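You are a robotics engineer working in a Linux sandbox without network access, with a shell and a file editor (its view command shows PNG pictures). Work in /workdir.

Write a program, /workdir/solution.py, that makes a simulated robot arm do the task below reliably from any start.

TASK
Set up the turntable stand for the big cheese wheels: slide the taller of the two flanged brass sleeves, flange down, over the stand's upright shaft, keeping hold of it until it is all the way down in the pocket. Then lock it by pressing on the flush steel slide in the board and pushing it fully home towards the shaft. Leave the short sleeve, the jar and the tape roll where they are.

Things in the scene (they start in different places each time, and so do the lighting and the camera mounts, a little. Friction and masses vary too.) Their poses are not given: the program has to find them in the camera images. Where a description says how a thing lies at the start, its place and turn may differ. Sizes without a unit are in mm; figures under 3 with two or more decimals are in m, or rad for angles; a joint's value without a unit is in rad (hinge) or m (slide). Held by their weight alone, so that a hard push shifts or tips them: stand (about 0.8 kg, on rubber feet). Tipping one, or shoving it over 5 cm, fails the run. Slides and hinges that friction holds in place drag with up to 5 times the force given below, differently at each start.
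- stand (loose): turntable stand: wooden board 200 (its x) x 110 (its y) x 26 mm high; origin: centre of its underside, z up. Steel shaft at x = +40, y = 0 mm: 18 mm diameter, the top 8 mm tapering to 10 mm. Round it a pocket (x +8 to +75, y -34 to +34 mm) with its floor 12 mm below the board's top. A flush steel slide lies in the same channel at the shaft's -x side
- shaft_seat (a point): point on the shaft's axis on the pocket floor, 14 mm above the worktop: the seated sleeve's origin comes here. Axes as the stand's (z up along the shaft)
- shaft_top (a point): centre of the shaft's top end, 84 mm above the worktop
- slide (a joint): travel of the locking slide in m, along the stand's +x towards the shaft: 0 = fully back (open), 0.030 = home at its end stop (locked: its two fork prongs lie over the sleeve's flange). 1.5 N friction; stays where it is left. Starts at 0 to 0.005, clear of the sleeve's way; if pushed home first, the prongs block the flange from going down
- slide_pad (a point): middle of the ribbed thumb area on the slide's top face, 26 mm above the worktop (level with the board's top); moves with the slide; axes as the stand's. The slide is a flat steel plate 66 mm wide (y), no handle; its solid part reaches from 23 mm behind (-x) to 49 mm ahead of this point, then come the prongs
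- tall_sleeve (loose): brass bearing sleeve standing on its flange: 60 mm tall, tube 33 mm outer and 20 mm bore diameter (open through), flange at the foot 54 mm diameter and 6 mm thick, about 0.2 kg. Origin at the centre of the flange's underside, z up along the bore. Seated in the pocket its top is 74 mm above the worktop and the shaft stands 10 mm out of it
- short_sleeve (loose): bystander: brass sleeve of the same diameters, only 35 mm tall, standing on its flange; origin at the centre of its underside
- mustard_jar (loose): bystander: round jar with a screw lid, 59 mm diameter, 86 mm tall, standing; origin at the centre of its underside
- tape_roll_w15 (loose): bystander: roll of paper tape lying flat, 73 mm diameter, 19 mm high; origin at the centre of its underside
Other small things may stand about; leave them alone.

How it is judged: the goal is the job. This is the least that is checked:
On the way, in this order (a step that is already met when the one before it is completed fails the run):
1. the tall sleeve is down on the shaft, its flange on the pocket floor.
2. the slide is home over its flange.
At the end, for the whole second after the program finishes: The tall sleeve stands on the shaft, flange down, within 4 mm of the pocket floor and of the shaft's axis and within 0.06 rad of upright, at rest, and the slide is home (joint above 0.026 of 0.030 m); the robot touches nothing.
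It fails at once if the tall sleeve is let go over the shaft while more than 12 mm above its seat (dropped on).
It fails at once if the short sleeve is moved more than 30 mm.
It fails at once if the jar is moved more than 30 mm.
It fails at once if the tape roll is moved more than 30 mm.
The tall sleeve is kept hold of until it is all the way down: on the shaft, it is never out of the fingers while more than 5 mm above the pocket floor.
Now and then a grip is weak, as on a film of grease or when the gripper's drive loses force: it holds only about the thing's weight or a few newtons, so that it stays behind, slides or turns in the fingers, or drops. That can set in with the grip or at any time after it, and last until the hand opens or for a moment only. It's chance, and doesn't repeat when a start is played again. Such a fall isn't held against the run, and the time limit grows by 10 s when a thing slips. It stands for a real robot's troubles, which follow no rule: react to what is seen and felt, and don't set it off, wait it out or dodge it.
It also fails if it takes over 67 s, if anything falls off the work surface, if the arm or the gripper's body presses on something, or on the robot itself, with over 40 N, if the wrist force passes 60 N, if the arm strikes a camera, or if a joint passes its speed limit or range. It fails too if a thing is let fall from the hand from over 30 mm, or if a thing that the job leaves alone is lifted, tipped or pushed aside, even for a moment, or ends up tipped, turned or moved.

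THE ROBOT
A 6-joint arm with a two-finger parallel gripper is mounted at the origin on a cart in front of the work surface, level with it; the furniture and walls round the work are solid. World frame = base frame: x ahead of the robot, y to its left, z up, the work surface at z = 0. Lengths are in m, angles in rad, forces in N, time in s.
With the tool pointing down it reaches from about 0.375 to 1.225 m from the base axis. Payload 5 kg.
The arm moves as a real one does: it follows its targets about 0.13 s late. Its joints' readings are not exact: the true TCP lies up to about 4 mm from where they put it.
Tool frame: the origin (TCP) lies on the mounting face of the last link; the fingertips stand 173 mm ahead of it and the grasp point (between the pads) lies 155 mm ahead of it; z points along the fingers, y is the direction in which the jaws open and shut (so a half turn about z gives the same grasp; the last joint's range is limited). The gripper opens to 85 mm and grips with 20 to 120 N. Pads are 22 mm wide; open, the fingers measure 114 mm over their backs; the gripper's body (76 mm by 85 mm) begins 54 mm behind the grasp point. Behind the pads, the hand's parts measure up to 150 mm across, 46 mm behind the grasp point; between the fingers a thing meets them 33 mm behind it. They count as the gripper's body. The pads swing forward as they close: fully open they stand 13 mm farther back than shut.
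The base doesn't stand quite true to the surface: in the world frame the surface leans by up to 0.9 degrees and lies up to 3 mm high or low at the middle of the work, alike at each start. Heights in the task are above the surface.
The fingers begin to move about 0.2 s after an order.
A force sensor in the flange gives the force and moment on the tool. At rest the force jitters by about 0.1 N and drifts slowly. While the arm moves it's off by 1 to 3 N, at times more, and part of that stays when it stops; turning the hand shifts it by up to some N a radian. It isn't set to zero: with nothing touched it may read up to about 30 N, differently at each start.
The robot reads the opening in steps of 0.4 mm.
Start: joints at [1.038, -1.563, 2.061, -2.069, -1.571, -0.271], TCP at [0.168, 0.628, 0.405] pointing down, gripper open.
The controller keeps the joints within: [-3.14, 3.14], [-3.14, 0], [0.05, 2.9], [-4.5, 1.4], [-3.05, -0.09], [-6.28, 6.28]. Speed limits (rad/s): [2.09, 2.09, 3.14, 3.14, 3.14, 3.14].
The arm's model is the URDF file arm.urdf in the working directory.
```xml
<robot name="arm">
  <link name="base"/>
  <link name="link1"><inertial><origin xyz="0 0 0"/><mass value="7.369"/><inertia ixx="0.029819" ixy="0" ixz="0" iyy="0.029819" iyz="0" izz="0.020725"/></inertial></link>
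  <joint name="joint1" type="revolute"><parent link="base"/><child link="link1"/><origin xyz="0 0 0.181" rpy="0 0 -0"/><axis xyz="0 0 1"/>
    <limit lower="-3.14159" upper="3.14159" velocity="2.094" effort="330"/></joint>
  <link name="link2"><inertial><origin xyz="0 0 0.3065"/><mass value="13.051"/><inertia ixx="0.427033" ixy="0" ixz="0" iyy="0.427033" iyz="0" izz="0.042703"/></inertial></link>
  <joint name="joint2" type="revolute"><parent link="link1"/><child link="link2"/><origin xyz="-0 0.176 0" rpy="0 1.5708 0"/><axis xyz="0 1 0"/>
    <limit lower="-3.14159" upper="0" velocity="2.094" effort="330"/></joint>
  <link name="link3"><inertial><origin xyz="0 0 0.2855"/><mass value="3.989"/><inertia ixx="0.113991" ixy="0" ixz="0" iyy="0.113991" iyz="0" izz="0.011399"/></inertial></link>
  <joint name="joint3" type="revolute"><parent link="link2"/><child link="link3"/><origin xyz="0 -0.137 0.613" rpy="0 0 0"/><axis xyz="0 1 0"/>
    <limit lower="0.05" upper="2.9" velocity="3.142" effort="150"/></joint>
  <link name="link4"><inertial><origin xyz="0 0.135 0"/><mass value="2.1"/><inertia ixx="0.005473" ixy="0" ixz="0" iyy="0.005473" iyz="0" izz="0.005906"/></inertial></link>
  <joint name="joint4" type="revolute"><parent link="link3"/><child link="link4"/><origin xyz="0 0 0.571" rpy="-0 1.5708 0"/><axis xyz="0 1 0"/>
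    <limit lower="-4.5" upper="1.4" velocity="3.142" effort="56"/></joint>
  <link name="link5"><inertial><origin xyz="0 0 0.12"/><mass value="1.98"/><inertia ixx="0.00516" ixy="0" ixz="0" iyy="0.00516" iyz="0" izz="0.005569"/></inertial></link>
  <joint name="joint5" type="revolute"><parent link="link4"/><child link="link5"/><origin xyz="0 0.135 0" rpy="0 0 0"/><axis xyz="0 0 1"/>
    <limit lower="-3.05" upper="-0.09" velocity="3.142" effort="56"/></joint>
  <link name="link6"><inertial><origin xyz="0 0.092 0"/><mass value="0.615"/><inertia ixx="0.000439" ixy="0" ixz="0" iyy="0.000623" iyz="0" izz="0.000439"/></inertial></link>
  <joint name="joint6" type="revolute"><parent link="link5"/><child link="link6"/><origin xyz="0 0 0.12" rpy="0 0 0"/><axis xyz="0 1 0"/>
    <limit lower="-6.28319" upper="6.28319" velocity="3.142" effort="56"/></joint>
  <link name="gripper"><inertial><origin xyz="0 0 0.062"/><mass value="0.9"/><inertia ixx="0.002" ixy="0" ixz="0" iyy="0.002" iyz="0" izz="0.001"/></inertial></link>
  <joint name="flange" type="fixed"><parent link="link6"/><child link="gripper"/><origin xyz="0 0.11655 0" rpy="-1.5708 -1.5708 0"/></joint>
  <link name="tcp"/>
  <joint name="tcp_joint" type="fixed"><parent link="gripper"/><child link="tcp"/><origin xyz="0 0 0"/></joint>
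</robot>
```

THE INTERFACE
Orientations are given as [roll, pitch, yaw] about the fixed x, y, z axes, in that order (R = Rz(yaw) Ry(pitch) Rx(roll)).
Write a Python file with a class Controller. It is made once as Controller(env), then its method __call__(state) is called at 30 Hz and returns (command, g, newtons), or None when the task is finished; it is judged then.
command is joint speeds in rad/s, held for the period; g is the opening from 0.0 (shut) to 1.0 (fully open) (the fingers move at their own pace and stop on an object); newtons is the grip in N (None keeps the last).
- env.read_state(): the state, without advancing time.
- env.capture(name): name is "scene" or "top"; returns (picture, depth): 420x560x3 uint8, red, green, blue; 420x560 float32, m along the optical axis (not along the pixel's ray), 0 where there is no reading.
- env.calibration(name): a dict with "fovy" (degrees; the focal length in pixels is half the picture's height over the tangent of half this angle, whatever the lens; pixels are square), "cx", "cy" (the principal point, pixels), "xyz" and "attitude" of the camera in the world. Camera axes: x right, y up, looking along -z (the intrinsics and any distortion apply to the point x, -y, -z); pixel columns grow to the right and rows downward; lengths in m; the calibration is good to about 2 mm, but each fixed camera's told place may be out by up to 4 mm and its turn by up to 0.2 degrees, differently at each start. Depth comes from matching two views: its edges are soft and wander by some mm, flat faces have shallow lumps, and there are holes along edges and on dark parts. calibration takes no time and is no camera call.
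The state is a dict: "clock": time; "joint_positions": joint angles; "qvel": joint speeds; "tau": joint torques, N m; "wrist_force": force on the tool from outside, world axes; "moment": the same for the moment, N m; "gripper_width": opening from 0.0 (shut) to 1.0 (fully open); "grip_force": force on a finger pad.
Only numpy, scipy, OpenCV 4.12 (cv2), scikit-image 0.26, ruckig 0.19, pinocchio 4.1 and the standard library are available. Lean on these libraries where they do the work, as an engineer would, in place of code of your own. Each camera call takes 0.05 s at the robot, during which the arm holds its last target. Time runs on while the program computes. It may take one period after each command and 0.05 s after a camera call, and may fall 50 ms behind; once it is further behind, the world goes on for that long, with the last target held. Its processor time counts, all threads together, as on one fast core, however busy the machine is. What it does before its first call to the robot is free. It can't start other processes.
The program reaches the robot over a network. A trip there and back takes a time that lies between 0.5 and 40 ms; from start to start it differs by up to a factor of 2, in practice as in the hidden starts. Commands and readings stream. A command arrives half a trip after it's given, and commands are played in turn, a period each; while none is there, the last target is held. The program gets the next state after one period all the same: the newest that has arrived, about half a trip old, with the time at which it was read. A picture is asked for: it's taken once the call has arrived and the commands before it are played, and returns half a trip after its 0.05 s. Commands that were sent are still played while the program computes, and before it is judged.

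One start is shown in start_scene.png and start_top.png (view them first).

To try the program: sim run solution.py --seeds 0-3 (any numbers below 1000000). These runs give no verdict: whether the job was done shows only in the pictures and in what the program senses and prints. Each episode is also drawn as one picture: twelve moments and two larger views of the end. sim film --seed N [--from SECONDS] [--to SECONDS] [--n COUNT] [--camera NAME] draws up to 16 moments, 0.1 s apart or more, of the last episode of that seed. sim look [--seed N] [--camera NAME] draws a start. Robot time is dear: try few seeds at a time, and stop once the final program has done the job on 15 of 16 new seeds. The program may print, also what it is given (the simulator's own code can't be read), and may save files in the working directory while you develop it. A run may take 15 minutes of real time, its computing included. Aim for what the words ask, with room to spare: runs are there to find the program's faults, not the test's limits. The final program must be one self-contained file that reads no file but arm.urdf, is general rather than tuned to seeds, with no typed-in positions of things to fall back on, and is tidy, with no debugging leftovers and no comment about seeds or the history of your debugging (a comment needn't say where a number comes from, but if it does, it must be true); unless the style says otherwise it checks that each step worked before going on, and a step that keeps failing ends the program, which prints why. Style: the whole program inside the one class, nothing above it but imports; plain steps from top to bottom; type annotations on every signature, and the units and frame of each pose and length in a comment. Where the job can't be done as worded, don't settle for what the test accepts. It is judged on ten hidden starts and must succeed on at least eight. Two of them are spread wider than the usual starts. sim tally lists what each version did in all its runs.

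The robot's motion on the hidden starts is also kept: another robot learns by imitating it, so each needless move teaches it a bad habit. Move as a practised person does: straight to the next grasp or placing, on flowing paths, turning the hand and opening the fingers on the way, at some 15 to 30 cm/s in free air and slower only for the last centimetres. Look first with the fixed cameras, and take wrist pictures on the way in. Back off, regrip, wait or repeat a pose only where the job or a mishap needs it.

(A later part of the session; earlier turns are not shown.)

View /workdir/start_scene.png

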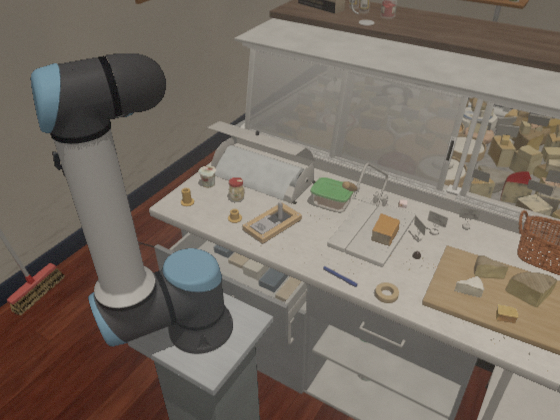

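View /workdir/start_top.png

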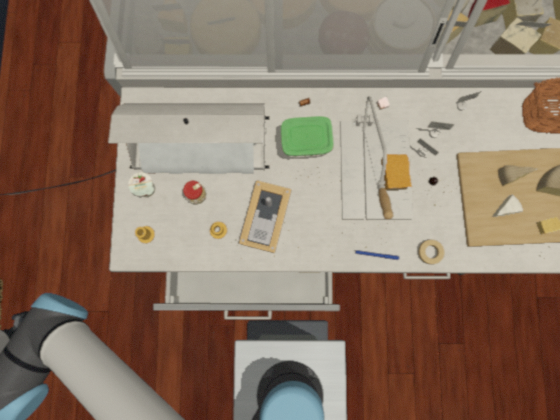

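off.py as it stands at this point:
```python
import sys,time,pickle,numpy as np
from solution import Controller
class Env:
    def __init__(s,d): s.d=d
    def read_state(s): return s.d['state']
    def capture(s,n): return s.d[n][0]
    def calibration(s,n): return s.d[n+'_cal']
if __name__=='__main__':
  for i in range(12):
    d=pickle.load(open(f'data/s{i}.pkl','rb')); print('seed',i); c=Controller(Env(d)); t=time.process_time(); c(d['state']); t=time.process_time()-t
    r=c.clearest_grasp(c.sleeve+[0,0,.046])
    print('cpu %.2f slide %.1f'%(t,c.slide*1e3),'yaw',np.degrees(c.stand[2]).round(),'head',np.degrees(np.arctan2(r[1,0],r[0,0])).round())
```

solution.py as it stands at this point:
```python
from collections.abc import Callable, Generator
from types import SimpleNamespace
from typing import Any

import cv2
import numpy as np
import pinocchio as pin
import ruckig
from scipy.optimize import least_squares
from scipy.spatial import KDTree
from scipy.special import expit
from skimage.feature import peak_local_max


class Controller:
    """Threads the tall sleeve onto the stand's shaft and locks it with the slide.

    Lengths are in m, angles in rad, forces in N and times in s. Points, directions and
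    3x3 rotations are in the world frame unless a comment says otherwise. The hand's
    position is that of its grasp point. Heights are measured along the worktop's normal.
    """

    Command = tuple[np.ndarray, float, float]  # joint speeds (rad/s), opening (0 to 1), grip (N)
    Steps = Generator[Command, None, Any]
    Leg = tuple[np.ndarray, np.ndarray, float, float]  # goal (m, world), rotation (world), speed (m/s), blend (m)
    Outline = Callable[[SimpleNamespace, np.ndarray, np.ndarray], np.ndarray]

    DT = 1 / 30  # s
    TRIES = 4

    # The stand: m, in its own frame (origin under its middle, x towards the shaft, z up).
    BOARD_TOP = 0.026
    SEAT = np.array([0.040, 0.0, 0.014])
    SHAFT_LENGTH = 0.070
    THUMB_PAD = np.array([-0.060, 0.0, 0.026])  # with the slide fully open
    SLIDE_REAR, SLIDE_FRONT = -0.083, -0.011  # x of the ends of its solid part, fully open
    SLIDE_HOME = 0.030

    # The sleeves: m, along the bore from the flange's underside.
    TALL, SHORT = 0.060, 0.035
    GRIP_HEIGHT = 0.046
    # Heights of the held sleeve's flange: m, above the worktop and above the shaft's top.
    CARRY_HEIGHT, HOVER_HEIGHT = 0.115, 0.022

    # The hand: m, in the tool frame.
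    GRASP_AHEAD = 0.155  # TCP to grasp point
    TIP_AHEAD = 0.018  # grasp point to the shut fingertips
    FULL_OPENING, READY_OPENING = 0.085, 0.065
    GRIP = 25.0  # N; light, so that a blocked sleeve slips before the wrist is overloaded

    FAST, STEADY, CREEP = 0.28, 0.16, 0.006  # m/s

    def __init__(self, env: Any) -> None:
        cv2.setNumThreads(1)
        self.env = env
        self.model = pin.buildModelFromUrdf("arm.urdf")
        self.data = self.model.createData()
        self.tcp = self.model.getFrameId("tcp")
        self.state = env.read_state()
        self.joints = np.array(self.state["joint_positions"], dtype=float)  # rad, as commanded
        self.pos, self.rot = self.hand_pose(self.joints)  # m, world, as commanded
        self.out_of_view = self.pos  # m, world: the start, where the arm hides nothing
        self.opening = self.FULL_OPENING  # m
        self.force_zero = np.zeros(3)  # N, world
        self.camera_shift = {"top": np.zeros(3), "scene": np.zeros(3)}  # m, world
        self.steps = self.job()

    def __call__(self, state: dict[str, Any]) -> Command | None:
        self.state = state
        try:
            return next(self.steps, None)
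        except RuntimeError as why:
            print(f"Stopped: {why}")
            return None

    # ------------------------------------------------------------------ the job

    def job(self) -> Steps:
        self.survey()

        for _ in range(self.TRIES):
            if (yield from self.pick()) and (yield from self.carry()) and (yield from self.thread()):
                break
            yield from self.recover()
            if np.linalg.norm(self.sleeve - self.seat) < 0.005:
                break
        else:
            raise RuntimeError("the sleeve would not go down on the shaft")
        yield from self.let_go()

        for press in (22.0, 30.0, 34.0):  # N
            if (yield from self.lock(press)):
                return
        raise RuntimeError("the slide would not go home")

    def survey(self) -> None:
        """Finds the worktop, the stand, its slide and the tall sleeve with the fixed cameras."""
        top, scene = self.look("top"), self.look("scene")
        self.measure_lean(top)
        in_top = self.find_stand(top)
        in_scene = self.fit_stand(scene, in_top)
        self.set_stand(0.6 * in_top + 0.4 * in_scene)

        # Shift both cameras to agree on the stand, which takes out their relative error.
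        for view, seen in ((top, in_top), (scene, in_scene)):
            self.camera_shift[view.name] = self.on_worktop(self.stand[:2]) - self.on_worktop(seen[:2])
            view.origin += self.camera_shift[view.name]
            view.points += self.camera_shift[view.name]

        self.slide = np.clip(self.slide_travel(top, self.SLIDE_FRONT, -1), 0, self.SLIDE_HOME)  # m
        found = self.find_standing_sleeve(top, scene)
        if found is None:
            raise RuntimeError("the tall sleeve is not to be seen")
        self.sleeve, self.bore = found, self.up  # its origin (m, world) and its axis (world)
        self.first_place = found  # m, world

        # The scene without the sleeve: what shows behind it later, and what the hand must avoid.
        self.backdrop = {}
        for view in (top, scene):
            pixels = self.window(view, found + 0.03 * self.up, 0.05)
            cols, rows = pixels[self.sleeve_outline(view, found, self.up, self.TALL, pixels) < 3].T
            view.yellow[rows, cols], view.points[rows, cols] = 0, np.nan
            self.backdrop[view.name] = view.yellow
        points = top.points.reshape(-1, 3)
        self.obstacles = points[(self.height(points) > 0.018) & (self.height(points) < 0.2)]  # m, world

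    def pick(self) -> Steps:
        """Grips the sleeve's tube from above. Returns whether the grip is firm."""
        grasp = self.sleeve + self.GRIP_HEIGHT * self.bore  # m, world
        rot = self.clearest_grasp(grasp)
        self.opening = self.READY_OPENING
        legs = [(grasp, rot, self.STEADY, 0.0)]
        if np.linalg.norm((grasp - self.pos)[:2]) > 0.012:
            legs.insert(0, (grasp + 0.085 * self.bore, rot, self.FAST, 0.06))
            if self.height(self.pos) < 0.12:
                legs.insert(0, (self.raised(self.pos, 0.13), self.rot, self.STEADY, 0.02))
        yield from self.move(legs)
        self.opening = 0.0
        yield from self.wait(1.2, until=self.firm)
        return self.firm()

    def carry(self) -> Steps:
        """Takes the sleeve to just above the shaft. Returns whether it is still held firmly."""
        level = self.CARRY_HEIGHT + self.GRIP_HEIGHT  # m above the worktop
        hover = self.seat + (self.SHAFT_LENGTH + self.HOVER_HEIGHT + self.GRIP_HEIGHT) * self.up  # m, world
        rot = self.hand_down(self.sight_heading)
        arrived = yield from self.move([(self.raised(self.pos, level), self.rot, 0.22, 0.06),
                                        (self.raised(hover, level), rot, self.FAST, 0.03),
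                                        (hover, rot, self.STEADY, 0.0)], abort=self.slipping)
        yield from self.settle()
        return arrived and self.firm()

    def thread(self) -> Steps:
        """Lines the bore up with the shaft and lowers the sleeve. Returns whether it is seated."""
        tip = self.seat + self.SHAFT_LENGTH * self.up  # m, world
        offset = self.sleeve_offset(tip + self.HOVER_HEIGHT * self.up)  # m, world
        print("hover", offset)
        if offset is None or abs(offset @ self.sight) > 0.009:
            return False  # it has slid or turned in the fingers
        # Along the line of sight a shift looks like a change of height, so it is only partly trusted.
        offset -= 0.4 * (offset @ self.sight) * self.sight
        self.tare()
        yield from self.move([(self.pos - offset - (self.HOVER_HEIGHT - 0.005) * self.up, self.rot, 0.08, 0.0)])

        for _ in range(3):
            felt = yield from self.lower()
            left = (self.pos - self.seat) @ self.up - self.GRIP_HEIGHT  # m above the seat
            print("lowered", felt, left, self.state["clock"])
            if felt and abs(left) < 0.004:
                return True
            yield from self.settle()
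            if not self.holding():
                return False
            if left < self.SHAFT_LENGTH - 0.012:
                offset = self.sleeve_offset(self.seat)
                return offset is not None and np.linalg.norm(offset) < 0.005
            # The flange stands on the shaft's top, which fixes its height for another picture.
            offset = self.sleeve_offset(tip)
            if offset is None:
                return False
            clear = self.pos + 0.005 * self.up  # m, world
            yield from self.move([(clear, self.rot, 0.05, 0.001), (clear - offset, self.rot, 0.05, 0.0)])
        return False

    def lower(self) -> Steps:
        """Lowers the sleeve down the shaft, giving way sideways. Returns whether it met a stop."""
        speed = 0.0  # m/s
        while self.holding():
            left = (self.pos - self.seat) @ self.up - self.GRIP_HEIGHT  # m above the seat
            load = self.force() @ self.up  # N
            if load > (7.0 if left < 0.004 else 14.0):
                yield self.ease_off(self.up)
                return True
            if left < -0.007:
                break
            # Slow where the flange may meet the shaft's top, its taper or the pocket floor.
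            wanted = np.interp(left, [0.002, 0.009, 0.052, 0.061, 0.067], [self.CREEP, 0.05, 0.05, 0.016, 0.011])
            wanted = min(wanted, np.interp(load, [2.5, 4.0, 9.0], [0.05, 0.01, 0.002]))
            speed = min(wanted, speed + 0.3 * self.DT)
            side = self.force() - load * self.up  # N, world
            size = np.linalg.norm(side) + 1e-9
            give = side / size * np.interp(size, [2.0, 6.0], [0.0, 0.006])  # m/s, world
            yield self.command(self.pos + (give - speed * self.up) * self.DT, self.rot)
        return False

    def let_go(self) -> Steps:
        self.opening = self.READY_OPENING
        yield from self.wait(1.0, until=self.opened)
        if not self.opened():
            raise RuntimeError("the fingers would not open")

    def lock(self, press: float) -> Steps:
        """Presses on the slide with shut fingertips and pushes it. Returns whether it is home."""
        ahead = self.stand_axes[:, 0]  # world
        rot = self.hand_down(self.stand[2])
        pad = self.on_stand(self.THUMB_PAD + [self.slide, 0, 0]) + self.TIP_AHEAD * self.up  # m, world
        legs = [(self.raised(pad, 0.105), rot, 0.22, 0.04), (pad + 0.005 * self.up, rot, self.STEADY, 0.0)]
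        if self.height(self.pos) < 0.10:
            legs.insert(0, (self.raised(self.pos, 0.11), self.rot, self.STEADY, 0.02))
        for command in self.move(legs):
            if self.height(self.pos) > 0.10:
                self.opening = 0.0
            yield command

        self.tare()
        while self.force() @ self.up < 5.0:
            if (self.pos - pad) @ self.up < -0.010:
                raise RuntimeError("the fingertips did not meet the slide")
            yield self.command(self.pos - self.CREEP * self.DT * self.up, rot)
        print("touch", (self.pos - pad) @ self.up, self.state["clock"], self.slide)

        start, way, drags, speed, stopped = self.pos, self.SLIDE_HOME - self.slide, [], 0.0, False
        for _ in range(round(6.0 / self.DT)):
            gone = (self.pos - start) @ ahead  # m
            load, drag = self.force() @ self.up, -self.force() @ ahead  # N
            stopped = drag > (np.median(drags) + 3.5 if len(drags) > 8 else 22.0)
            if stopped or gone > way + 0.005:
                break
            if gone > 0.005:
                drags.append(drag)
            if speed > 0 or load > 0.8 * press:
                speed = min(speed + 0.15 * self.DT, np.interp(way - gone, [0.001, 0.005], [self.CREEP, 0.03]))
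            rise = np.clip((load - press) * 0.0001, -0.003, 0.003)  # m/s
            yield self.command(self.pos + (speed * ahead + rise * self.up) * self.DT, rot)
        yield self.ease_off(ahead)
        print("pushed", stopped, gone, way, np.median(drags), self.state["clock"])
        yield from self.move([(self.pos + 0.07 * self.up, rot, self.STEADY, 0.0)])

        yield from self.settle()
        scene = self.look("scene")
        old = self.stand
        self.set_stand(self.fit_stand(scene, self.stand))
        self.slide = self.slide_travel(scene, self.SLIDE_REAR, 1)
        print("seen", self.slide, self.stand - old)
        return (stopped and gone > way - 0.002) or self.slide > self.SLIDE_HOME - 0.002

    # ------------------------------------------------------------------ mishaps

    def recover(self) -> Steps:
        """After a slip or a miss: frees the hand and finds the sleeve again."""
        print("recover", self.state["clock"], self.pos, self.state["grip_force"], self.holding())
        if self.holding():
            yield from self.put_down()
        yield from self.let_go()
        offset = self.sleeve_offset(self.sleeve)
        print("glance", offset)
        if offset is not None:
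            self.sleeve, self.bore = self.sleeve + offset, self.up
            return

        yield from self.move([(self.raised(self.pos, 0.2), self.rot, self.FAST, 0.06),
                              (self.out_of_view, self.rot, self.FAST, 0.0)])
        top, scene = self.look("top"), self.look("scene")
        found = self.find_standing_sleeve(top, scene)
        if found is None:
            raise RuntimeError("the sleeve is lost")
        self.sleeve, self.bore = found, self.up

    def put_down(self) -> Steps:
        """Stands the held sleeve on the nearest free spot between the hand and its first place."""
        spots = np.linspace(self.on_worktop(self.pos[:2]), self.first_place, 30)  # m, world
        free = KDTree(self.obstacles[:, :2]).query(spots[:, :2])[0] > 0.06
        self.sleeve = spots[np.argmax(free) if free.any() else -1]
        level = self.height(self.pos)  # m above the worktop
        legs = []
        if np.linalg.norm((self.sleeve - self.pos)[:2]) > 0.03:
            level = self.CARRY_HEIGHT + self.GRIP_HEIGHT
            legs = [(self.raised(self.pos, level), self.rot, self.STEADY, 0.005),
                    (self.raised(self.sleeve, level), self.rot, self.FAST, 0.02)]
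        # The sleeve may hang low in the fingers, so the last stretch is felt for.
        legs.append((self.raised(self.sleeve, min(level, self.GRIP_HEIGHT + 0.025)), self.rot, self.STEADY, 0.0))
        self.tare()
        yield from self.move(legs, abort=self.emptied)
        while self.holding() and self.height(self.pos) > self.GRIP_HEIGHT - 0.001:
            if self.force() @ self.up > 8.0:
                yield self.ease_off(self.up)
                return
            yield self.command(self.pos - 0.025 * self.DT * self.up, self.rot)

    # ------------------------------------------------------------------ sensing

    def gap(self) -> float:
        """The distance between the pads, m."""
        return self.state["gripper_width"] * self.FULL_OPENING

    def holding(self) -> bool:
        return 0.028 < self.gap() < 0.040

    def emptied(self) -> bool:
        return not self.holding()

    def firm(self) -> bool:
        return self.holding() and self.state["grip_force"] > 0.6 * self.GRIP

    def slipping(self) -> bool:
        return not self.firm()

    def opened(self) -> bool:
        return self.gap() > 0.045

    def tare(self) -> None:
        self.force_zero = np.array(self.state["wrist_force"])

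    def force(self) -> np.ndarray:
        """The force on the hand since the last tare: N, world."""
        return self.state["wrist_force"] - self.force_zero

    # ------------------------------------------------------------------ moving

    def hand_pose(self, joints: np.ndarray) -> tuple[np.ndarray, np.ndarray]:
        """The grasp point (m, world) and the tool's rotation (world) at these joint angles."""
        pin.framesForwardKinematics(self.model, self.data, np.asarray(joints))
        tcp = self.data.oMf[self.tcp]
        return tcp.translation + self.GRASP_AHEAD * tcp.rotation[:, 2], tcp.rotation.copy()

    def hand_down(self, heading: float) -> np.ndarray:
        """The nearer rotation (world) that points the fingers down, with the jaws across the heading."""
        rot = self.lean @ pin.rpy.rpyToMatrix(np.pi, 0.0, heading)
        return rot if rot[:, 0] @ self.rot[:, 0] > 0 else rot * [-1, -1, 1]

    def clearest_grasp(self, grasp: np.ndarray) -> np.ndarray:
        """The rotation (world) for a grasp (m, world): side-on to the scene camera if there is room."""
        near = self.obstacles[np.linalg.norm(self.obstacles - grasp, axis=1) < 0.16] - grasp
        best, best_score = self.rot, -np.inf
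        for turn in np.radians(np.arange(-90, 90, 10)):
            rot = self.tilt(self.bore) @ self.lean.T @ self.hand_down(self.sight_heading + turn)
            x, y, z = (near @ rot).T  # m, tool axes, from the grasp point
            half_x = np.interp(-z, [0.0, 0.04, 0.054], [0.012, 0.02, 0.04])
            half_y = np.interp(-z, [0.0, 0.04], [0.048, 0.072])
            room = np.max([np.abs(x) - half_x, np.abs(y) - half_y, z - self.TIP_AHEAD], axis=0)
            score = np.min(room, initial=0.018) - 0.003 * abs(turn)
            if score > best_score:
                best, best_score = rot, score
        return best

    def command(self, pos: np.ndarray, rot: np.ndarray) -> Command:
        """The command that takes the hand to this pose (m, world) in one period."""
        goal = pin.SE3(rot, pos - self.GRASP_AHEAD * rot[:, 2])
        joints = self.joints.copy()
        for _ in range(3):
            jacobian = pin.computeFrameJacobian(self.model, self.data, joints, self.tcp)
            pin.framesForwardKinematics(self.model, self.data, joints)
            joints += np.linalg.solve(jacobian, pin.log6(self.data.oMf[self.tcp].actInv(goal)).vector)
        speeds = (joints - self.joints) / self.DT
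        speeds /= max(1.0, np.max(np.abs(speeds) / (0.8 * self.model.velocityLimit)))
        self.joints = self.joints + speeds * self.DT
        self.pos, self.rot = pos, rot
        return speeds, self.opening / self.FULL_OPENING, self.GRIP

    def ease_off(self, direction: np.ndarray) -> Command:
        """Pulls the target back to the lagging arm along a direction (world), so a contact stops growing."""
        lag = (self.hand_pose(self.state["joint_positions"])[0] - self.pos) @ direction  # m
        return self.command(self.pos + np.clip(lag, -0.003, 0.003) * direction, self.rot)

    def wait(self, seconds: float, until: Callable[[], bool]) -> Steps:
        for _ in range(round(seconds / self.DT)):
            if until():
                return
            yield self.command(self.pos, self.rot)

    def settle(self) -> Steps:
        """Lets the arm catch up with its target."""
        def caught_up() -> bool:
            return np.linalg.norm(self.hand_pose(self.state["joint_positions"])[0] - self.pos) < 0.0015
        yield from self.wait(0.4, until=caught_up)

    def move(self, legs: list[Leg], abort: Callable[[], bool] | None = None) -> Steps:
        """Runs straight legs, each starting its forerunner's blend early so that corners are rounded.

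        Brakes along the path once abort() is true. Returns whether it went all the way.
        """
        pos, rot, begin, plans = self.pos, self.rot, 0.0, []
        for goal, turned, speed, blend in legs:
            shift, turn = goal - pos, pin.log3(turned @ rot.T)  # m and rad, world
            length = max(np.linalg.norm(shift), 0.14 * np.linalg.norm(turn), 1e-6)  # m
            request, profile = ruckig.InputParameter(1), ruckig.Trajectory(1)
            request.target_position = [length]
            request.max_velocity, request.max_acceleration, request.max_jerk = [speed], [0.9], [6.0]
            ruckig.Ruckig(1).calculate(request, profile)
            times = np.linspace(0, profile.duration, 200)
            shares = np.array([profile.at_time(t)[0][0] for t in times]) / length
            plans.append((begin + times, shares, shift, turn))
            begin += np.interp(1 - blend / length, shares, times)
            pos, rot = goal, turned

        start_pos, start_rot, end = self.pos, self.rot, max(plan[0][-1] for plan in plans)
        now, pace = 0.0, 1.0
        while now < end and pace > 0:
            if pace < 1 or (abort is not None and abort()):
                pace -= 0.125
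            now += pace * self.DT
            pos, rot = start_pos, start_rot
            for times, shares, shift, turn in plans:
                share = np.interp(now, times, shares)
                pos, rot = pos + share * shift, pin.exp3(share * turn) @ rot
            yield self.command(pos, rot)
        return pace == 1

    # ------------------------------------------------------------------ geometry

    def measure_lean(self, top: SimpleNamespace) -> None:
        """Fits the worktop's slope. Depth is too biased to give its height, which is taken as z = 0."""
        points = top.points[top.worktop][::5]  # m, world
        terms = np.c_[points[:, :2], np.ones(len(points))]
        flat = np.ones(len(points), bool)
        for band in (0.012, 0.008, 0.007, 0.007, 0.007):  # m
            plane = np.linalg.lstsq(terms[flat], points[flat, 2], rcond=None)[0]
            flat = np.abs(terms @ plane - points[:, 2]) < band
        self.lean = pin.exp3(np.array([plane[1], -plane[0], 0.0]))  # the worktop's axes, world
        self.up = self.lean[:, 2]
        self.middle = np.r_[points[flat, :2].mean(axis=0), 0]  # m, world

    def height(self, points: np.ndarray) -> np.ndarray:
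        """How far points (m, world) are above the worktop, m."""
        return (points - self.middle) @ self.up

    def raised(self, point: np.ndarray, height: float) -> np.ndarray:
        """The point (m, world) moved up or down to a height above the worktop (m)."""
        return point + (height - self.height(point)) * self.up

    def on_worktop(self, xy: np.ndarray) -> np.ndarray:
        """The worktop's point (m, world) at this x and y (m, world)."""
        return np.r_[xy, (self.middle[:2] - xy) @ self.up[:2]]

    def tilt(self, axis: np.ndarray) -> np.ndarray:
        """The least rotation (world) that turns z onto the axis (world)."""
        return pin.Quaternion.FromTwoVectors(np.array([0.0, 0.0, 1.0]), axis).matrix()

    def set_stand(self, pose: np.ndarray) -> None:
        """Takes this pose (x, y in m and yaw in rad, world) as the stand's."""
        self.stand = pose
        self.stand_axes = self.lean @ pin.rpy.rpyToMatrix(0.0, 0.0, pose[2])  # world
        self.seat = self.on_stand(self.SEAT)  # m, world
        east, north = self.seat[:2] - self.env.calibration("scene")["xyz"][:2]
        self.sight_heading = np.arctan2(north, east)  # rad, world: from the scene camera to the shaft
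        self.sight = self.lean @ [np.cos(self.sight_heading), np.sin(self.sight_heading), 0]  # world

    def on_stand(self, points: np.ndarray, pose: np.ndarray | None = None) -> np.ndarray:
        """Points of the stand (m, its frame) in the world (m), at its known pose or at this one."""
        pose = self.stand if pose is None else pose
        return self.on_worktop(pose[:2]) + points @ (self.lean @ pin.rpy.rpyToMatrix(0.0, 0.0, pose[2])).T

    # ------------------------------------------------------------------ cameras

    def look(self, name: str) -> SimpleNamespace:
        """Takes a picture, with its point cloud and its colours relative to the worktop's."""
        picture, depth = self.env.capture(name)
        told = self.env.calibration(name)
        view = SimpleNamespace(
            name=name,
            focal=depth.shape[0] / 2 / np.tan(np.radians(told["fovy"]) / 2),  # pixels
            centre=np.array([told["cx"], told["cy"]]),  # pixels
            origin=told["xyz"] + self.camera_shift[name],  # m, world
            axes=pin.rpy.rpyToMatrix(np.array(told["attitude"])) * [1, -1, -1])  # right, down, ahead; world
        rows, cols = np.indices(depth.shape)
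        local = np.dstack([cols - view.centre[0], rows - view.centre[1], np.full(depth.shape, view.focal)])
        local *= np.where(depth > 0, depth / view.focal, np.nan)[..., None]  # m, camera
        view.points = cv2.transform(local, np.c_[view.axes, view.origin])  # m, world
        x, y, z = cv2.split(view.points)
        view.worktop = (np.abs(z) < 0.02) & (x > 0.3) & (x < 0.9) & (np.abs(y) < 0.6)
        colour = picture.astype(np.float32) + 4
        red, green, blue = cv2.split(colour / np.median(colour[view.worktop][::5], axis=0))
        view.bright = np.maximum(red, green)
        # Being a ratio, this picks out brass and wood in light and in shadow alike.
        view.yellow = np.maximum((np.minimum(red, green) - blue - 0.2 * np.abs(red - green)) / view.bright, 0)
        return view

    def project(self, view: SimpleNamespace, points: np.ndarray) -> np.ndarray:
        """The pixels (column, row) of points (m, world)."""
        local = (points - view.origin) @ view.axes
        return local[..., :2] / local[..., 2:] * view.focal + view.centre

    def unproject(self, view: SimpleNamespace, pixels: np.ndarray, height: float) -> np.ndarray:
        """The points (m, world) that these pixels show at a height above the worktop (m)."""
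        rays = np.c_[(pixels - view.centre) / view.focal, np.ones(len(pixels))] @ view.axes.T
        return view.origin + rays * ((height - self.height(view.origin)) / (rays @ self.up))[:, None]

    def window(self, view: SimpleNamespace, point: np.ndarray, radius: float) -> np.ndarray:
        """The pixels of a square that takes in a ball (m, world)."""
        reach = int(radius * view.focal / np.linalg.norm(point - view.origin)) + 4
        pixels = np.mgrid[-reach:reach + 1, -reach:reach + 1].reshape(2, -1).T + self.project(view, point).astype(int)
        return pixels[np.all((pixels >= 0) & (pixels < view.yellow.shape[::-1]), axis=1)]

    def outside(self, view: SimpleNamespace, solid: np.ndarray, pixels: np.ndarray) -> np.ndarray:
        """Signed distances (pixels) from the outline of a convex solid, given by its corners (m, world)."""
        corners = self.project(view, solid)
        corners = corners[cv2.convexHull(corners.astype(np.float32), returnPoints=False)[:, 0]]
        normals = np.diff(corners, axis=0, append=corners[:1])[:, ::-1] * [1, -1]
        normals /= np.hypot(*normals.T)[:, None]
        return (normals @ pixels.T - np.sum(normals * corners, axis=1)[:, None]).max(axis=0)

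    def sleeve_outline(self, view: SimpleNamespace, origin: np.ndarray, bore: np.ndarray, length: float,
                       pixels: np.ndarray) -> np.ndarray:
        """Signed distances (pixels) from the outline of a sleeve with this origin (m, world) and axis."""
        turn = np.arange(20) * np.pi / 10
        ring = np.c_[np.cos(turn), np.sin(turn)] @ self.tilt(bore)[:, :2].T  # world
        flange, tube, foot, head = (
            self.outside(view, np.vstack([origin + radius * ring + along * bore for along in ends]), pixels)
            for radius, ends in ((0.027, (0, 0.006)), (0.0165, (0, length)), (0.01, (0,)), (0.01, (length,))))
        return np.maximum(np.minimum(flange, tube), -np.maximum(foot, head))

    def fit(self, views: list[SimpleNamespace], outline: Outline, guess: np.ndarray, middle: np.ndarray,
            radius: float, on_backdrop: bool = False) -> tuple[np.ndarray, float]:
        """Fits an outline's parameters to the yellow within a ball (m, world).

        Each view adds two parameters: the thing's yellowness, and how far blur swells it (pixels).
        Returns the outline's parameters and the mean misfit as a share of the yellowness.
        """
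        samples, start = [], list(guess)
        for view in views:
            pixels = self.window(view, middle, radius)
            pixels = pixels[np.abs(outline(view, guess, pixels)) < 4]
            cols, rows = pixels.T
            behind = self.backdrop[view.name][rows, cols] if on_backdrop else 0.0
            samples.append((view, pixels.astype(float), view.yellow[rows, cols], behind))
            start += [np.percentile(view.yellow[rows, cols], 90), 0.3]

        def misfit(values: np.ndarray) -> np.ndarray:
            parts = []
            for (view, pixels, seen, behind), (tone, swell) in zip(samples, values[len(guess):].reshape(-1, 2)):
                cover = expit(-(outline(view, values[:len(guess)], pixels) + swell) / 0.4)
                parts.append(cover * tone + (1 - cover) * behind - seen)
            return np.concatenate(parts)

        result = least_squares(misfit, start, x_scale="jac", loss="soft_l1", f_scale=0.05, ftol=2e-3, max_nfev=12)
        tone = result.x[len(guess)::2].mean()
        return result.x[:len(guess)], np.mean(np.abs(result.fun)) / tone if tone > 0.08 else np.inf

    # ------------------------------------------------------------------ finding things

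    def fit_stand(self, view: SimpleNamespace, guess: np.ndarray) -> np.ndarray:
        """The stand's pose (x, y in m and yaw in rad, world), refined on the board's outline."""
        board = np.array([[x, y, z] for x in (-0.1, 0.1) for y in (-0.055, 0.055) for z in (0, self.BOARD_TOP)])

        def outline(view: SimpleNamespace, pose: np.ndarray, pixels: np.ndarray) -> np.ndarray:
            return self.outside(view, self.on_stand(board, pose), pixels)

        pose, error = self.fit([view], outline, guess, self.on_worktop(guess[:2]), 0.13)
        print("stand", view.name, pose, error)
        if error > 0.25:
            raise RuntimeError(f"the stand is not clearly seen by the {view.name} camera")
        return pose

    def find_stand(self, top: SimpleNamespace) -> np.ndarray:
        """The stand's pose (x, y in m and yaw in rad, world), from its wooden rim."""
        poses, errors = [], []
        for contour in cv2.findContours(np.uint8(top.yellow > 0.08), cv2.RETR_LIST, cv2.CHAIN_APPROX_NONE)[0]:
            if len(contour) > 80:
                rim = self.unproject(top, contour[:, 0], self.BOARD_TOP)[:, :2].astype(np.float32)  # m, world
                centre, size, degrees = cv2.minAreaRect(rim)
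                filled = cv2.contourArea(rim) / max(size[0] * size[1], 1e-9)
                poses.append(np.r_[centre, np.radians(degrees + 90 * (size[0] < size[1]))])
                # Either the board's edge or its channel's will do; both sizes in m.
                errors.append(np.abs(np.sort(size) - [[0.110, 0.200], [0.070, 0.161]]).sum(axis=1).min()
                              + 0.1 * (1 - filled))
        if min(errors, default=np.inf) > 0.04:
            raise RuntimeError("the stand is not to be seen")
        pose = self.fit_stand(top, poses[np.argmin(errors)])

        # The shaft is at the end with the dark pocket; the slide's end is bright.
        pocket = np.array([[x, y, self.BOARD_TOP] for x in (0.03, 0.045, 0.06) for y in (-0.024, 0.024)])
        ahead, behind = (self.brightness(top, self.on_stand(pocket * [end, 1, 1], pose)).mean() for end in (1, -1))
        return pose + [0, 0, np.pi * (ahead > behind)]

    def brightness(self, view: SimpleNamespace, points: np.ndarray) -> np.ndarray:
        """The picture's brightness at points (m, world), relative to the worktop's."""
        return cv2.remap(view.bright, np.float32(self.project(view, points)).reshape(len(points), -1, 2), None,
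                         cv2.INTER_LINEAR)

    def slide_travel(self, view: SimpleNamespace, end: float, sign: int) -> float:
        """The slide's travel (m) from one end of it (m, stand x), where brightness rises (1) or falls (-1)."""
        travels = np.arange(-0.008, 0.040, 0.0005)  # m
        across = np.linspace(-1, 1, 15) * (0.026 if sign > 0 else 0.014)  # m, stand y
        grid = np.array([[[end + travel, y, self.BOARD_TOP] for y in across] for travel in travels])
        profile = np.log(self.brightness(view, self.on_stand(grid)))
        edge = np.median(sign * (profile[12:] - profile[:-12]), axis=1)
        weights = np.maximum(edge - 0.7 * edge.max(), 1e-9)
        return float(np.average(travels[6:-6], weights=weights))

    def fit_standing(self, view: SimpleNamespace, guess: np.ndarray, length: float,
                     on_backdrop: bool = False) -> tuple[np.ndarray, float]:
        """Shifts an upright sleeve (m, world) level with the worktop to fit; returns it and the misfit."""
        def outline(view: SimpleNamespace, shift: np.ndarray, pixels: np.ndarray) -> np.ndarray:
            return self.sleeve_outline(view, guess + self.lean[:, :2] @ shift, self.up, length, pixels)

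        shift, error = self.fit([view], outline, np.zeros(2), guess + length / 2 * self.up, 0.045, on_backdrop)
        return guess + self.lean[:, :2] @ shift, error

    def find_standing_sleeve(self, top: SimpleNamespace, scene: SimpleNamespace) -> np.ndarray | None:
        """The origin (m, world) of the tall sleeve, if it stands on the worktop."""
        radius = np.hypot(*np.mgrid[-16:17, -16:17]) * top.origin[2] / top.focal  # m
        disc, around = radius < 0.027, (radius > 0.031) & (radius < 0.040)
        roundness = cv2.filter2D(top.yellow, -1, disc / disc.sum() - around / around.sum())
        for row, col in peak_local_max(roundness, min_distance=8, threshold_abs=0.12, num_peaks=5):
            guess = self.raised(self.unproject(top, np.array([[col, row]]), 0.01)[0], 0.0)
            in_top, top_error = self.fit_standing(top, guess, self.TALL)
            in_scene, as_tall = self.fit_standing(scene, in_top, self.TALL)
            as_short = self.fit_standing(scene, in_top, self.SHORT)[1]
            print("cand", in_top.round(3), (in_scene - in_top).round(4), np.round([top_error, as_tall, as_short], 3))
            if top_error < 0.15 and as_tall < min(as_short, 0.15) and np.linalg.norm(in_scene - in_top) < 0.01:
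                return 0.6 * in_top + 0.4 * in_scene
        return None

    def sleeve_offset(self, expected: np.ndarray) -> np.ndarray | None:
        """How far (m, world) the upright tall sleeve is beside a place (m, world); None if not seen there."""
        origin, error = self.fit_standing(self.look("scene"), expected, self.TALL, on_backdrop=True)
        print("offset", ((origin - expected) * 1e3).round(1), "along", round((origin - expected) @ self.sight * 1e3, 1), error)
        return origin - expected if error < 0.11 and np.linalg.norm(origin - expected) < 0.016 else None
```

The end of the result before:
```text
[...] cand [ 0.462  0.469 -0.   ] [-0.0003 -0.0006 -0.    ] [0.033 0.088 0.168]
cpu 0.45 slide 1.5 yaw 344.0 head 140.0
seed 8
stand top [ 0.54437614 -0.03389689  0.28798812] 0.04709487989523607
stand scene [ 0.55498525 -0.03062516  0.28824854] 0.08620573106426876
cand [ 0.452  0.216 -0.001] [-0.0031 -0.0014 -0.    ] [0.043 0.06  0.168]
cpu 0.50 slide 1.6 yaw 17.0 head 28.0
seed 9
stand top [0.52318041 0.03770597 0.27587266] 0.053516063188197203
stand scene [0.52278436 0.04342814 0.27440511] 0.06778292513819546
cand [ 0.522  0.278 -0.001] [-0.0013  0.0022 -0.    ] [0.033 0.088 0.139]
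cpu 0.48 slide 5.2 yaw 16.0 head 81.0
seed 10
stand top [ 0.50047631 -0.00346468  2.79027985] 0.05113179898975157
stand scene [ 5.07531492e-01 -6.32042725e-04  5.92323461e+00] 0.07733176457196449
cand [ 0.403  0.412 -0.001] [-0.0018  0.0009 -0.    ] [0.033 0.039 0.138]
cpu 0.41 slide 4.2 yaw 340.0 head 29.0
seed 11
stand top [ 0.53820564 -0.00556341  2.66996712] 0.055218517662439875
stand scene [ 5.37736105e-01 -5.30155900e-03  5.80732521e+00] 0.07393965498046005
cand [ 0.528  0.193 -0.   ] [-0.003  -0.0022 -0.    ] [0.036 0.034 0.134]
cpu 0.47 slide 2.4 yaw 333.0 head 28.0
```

```bash
cd /workdir; cat > t.py <<'E'
from off import *
import io,contextlib,cv2
from skimage.feature import peak_local_max
np.set_printoptions(precision=1,suppress=True,linewidth=200)
R={}
for i in range(12):
    d=pickle.load(open(f'data/s{i}.pkl','rb')); c=Controller(Env(d))
    with contextlib.redirect_stdout(io.StringIO()):
        top,scene=c.look('top'),c.look('scene'); c.measure_lean(top); st=c.find_stand(top); c.set_stand(st)
    radius = np.hypot(*np.mgrid[-16:17, -16:17]) * top.origin[2] / top.focal
    disc, around = radius < 0.027, (radius > 0.031) & (radius < 0.040)
    ro = cv2.filter2D(top.yellow, -1, disc / disc.sum() - around / around.sum())
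    out=[];df=[]
    for row,col in peak_local_max(ro, min_distance=8, threshold_abs=0.12, num_peaks=4):
        g=c.raised(c.unproject(top, np.array([[col, row]]), 0.01)[0], 0.0)
        px=c.window(top,g+.03*c.up,.05); h=c.height(top.points[px[:,1],px[:,0]]); r=np.hypot(*(px-c.project(top,g+.03*c.up)).T)
        H=np.nanpercentile(h[r<8],90)-np.nanpercentile(h[r>13],35)
        L=.06 if H>.035 else .035
        a,e=c.fit_standing(top,g,L); b,e2=c.fit_standing(scene,a,L)
        out.append('ro %.2f H %.0f e %.2f %.2f|'%(ro[row,col],H*1e3,e,e2))
        if len(df)<2: df.append((b-a)[:2])
    print(i,*out)
    turn=np.arange(12)*np.pi/6; shaft=np.vstack([np.c_[.04+.009*np.cos(turn),.009*np.sin(turn),np.full(12,z)] for z in(.014,.08)])
    for z0 in(0,.003):
      for occ in(0,1):
        board = np.array([[x, y, z] for x in (-0.1, 0.1) for y in (-0.055, 0.055) for z in (z0, .026)])
        def o(v,p,px):
            a=c.outside(v,c.on_stand(board,p),px)
            return np.maximum(a,-c.outside(v,c.on_stand(shaft,p),px)) if occ else a
        a,e1=c.fit([top],o,st,c.on_worktop(st[:2]),.13); b,e2=c.fit([scene],o,st,c.on_worktop(st[:2]),.13)
        R.setdefault((z0,occ),[]).append(np.r_[((b-a)[:2]-np.mean(df,0))*1e3,(b-a)[2]*1e3,e1*1e3,e2*1e3])
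for k,v in R.items(): print(k,np.mean(v,0),np.std(v,0))
E
python3 t.py
```

```text
0 ro 0.27 H 41 e 0.03 0.04| ro 0.24 H 26 e 0.03 0.03| ro 0.19 H 74 e 0.10 0.14| ro 0.17 H 79 e 0.10 0.14|
1 ro 0.31 H 49 e 0.03 0.05| ro 0.27 H 25 e 0.02 0.05| ro 0.20 H 79 e 0.11 0.15| ro 0.17 H 80 e 0.09 0.14|
2 ro 0.34 H 49 e 0.05 0.03| ro 0.30 H 27 e 0.04 0.03| ro 0.18 H 72 e 0.09 0.17| ro 0.17 H 82 e 0.11 0.12|
3 ro 0.30 H 45 e 0.03 0.04| ro 0.26 H 24 e 0.02 0.04| ro 0.17 H 80 e 0.09 0.13| ro 0.17 H 86 e 0.09 0.12|
4 ro 0.34 H 49 e 0.03 0.05| ro 0.33 H 24 e 0.03 0.04| ro 0.19 H 71 e 0.09 0.13| ro 0.18 H 72 e 0.10 0.13|
5 ro 0.34 H 48 e 0.03 0.09| ro 0.31 H 25 e 0.02 0.07| ro 0.21 H 71 e 0.09 0.17| ro 0.18 H 81 e 0.10 0.14|
6 ro 0.24 H 23 e 0.05 0.04| ro 0.24 H 46 e 0.08 0.04| ro 0.13 H 71 e 0.10 0.14| ro 0.13 H 74 e 0.06 0.15|
7 ro 0.36 H 47 e 0.03 0.09| ro 0.33 H 24 e 0.02 0.09| ro 0.22 H 69 e 0.10 0.16| ro 0.17 H 72 e 0.10 0.14|
8 ro 0.31 H 45 e 0.04 0.06| ro 0.30 H 29 e 0.03 0.05| ro 0.20 H 70 e 0.10 0.18| ro 0.17 H 79 e 0.10 0.16|
9 ro 0.32 H 43 e 0.03 0.07| ro 0.30 H 25 e 0.03 0.03| ro 0.18 H 73 e 0.09 0.13| ro 0.17 H 73 e 0.08 0.15|
10 ro 0.27 H 51 e 0.03 0.04| ro 0.24 H 23 e 0.03 0.04| ro 0.19 H 75 e 0.09 0.16| ro 0.17 H 76 e 0.09 0.15|
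11 ro 0.30 H 43 e 0.04 0.03| ro 0.29 H 23 e 0.03 0.03| ro 0.18 H 71 e 0.10 0.14| ro 0.17 H 85 e 0.10 0.13|
(0, 0) [ 2.2  0.7 -3.7 50.2 73.6] [1.  1.1 4.1 5.5 8.5]
(0, 1) [  2.1   0.6  -3.5 144.5 133.3] [ 1.   1.1  3.4  7.3 16.8]
(0.003, 0) [ 0.9 -0.2 -2.4 49.6 73.8] [1.  1.1 4.5 5.2 9.2]
(0.003, 1) [  0.7  -0.3  -2.3 144.6 133.9] [ 1.   1.1  3.6  7.  15.3]
```

```bash
cd /workdir; python3 - <<'E'
s=open('solution.py').read()
s=s.replace("""        board = np.array([[x, y, z] for x in (-0.1, 0.1) for y in (-0.055, 0.055) for z in (0, self.BOARD_TOP)])
""","""        board = np.array([[x, y, z] for x in (-0.1, 0.1) for y in (-0.055, 0.055)
                          for z in (self.FEET, self.BOARD_TOP)])  # m, stand
""")
s=s.replace("    BOARD_TOP = 0.026\n","    FEET, BOARD_TOP = 0.003, 0.026\n")
a=s.index("            in_top, top_error = self.fit_standing(top"); b=s.index("        return None\n\n    def sleeve_offset")
s=s[:a]+'''            pixels = self.window(top, guess + 0.03 * self.up, 0.05)
            heights = self.height(top.points[pixels[:, 1], pixels[:, 0]])  # m
            away = np.hypot(*(pixels - self.project(top, guess + 0.03 * self.up)).T)  # pixels
            rise = np.nanpercentile(heights[away < 8], 90) - np.nanpercentile(heights[away > 13], 35)  # m
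            if not 0.03 < rise < 0.065:
                continue
            in_top, top_error = self.fit_standing(top, guess, self.TALL)
            in_scene, as_tall = self.fit_standing(scene, in_top, self.TALL)
            as_short = self.fit_standing(scene, in_top, self.SHORT)[1]
            print("cand", in_top.round(3), (in_scene - in_top).round(4), np.round([rise, top_error, as_tall, as_short], 3))
            # Soft depth reads the two sleeves as some 47 and 25 mm high; it and the side view both get a vote.
            if top_error < 0.13 and (rise - 0.036) / 0.011 + (as_short - as_tall) / 0.1 > 0:
                agreed = as_tall < 0.12 and np.linalg.norm(in_scene - in_top) < 0.007
                return 0.6 * in_top + 0.4 * in_scene if agreed else in_top
'''+s[b:]
s=s.replace("self.TALL, pixels) < 3].T","self.TALL, pixels) < 5].T")
open('solution.py','w').write(s)
E
python3 off.py | grep cpu; rm logs/*; cat > r.sh <<'E'
cat ${2:-solution.py} tail.py > dev.py; sim run dev.py --seeds $1 | tee -a runs.txt | grep -v "stand top"
E
bash r.sh 0-3
```

```text
cpu 0.38 slide 2.9 yaw 26.0 head 30.0
cpu 0.60 slide 1.2 yaw 332.0 head 32.0
cpu 0.65 slide 3.3 yaw 336.0 head 31.0
cpu 0.67 slide 5.5 yaw 5.0 head 27.0
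cpu 0.70 slide 2.1 yaw 348.0 head 27.0
cpu 0.72 slide 5.3 yaw 336.0 head 29.0
cpu 0.66 slide 1.5 yaw 353.0 head 32.0
cpu 0.70 slide 1.6 yaw 344.0 head 30.0
cpu 0.65 slide 1.8 yaw 17.0 head 28.0
cpu 0.70 slide 5.4 yaw 16.0 head 81.0
cpu 0.76 slide 4.3 yaw 340.0 head 29.0
cpu 0.73 slide 2.6 yaw 333.0 head 28.0
seed 0: ran (15.63 s, 0.2 s of it while the program computed)
  peaks (forces smoothed over 0.04 s; joint_speed as a share of its limit): {'wrist_N': 36.44, 'joint_speed': 0.52}
  printed:
    stand scene [0.48576325 0.05746773 5.78892171] 0.07898689678141327
    cand [ 0.496  0.429 -0.   ] [0.0005 0.0008 0.    ] [0.049 0.027 0.047 0.14 ]
    offset [-1.5 -2.1 -0. ] along -2.4 0.04983158528681536
    hover [-1.51507446e-03 -2.12718220e-03 -1.81155116e-05]
    lowered True -3.141959443210551e-05 9.15
    touch 0.00020000000000003305 11.9833 0.0012427910469637675
    pushed True 0.029064407526008414 0.028757208953036233 1.9190185523476098 13.45
    stand scene [0.4877105  0.05780297 5.8004163 ] 0.10351851302959375
    seen 0.028105848764769518 [0.00028587 0.00036266 0.00655233]
    /workdir/logs/1799218033.69.pkl
seed 1: ran (15.53 s, 0.33 s of it while the program computed)
  peaks (forces smoothed over 0.04 s; joint_speed as a share of its limit): {'wrist_N': 31.56, 'joint_speed': 0.27}
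  printed:
    stand scene [ 0.50091292 -0.02650329  0.44624955] 0.0655528925363082
    cand [ 0.467  0.306 -0.   ] [-0.0007  0.0006 -0.    ] [0.041 0.031 0.037 0.132]
    offset [-3.6  2.3 -0. ] along -2.0 0.056363957856361044
    hover [-3.59467414e-03  2.26405296e-03 -3.80183586e-05]
    lowered True 0.0009204873923437037 9.05
    touch 0.00040000000000007613 11.6167 0.0029089503024512255
    pushed True 0.029528236792017295 0.027091049697548775 6.432505155279065 13.35
    stand scene [ 0.49783363 -0.0245829   0.44626092] 0.08726842470937884
    seen 0.02643070926511078 [ 2.06677733e-04  6.49595936e-05 -2.63428306e-03]
    /workdir/logs/1799218033.99.pkl
seed 2: ran (15.36 s, 0.28 s of it while the program computed)
  peaks (forces smoothed over 0.04 s; joint_speed as a share of its limit): {'wrist_N': 36.12, 'joint_speed': 0.51}
  printed:
    stand scene [0.51999494 0.05211358 5.86961991] 0.08106827141941779
    cand [ 0.439  0.425 -0.   ] [-0.0005 -0.001  -0.    ] [0.049 0.047 0.035 0.13 ]
    offset [-2.7  0.4 -0. ] along -2.1 0.0522708749512107
    hover [-2.68633844e-03  3.93993894e-04 -4.04610836e-05]
    lowered True 0.0007514773895510515 9.0
    touch 0.00040000000000005987 11.7333 0.003327272358058915
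    pushed True 0.0271976432299658 0.026672727641941084 2.843062385612378 13.1667
    stand scene [0.52238537 0.04876929 5.87604322] 0.07771744635119507
    seen 0.0278091435395517 [9.55430776e-05 1.96943087e-04 4.28250097e-03]
    /workdir/logs/1799218033.39.pkl
seed 3: ran (15.86 s, 0.33 s of it while the program computed)
  peaks (forces smoothed over 0.04 s; joint_speed as a share of its limit): {'wrist_N': 32.85, 'joint_speed': 0.25}
  printed:
    stand scene [ 0.53422012 -0.06910885  0.08823941] 0.06343184725290298
    cand [ 0.459  0.422 -0.002] [-0.0002 -0.0013 -0.    ] [0.045 0.029 0.037 0.13 ]
    offset [2.5 0.1 0. ] along 2.3 0.0638687316645567
    hover [2.53478443e-03 9.02536054e-05 2.55087129e-05]
    lowered True -0.0006537109910703665 9.675
    touch 0.000199999999999924 12.275 0.005457749667755424
    pushed True 0.025494528995367954 0.024542250332244574 4.650392478051458 13.675
    stand scene [ 0.53377993 -0.07168309  0.08000502] 0.10750287469680479
    seen 0.025570253627570316 [-0.00050251 -0.00072693 -0.00513394]
    /workdir/logs/1799218033.28.pkl
seed 0 drawn, picture: /workdir/pics/film_18_0.png
seed 1 drawn, picture: /workdir/pics/film_18_1.png
seed 2 drawn, picture: /workdir/pics/film_18_2.png
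seed 3 drawn, picture: /workdir/pics/film_18_3.png
4 run
```

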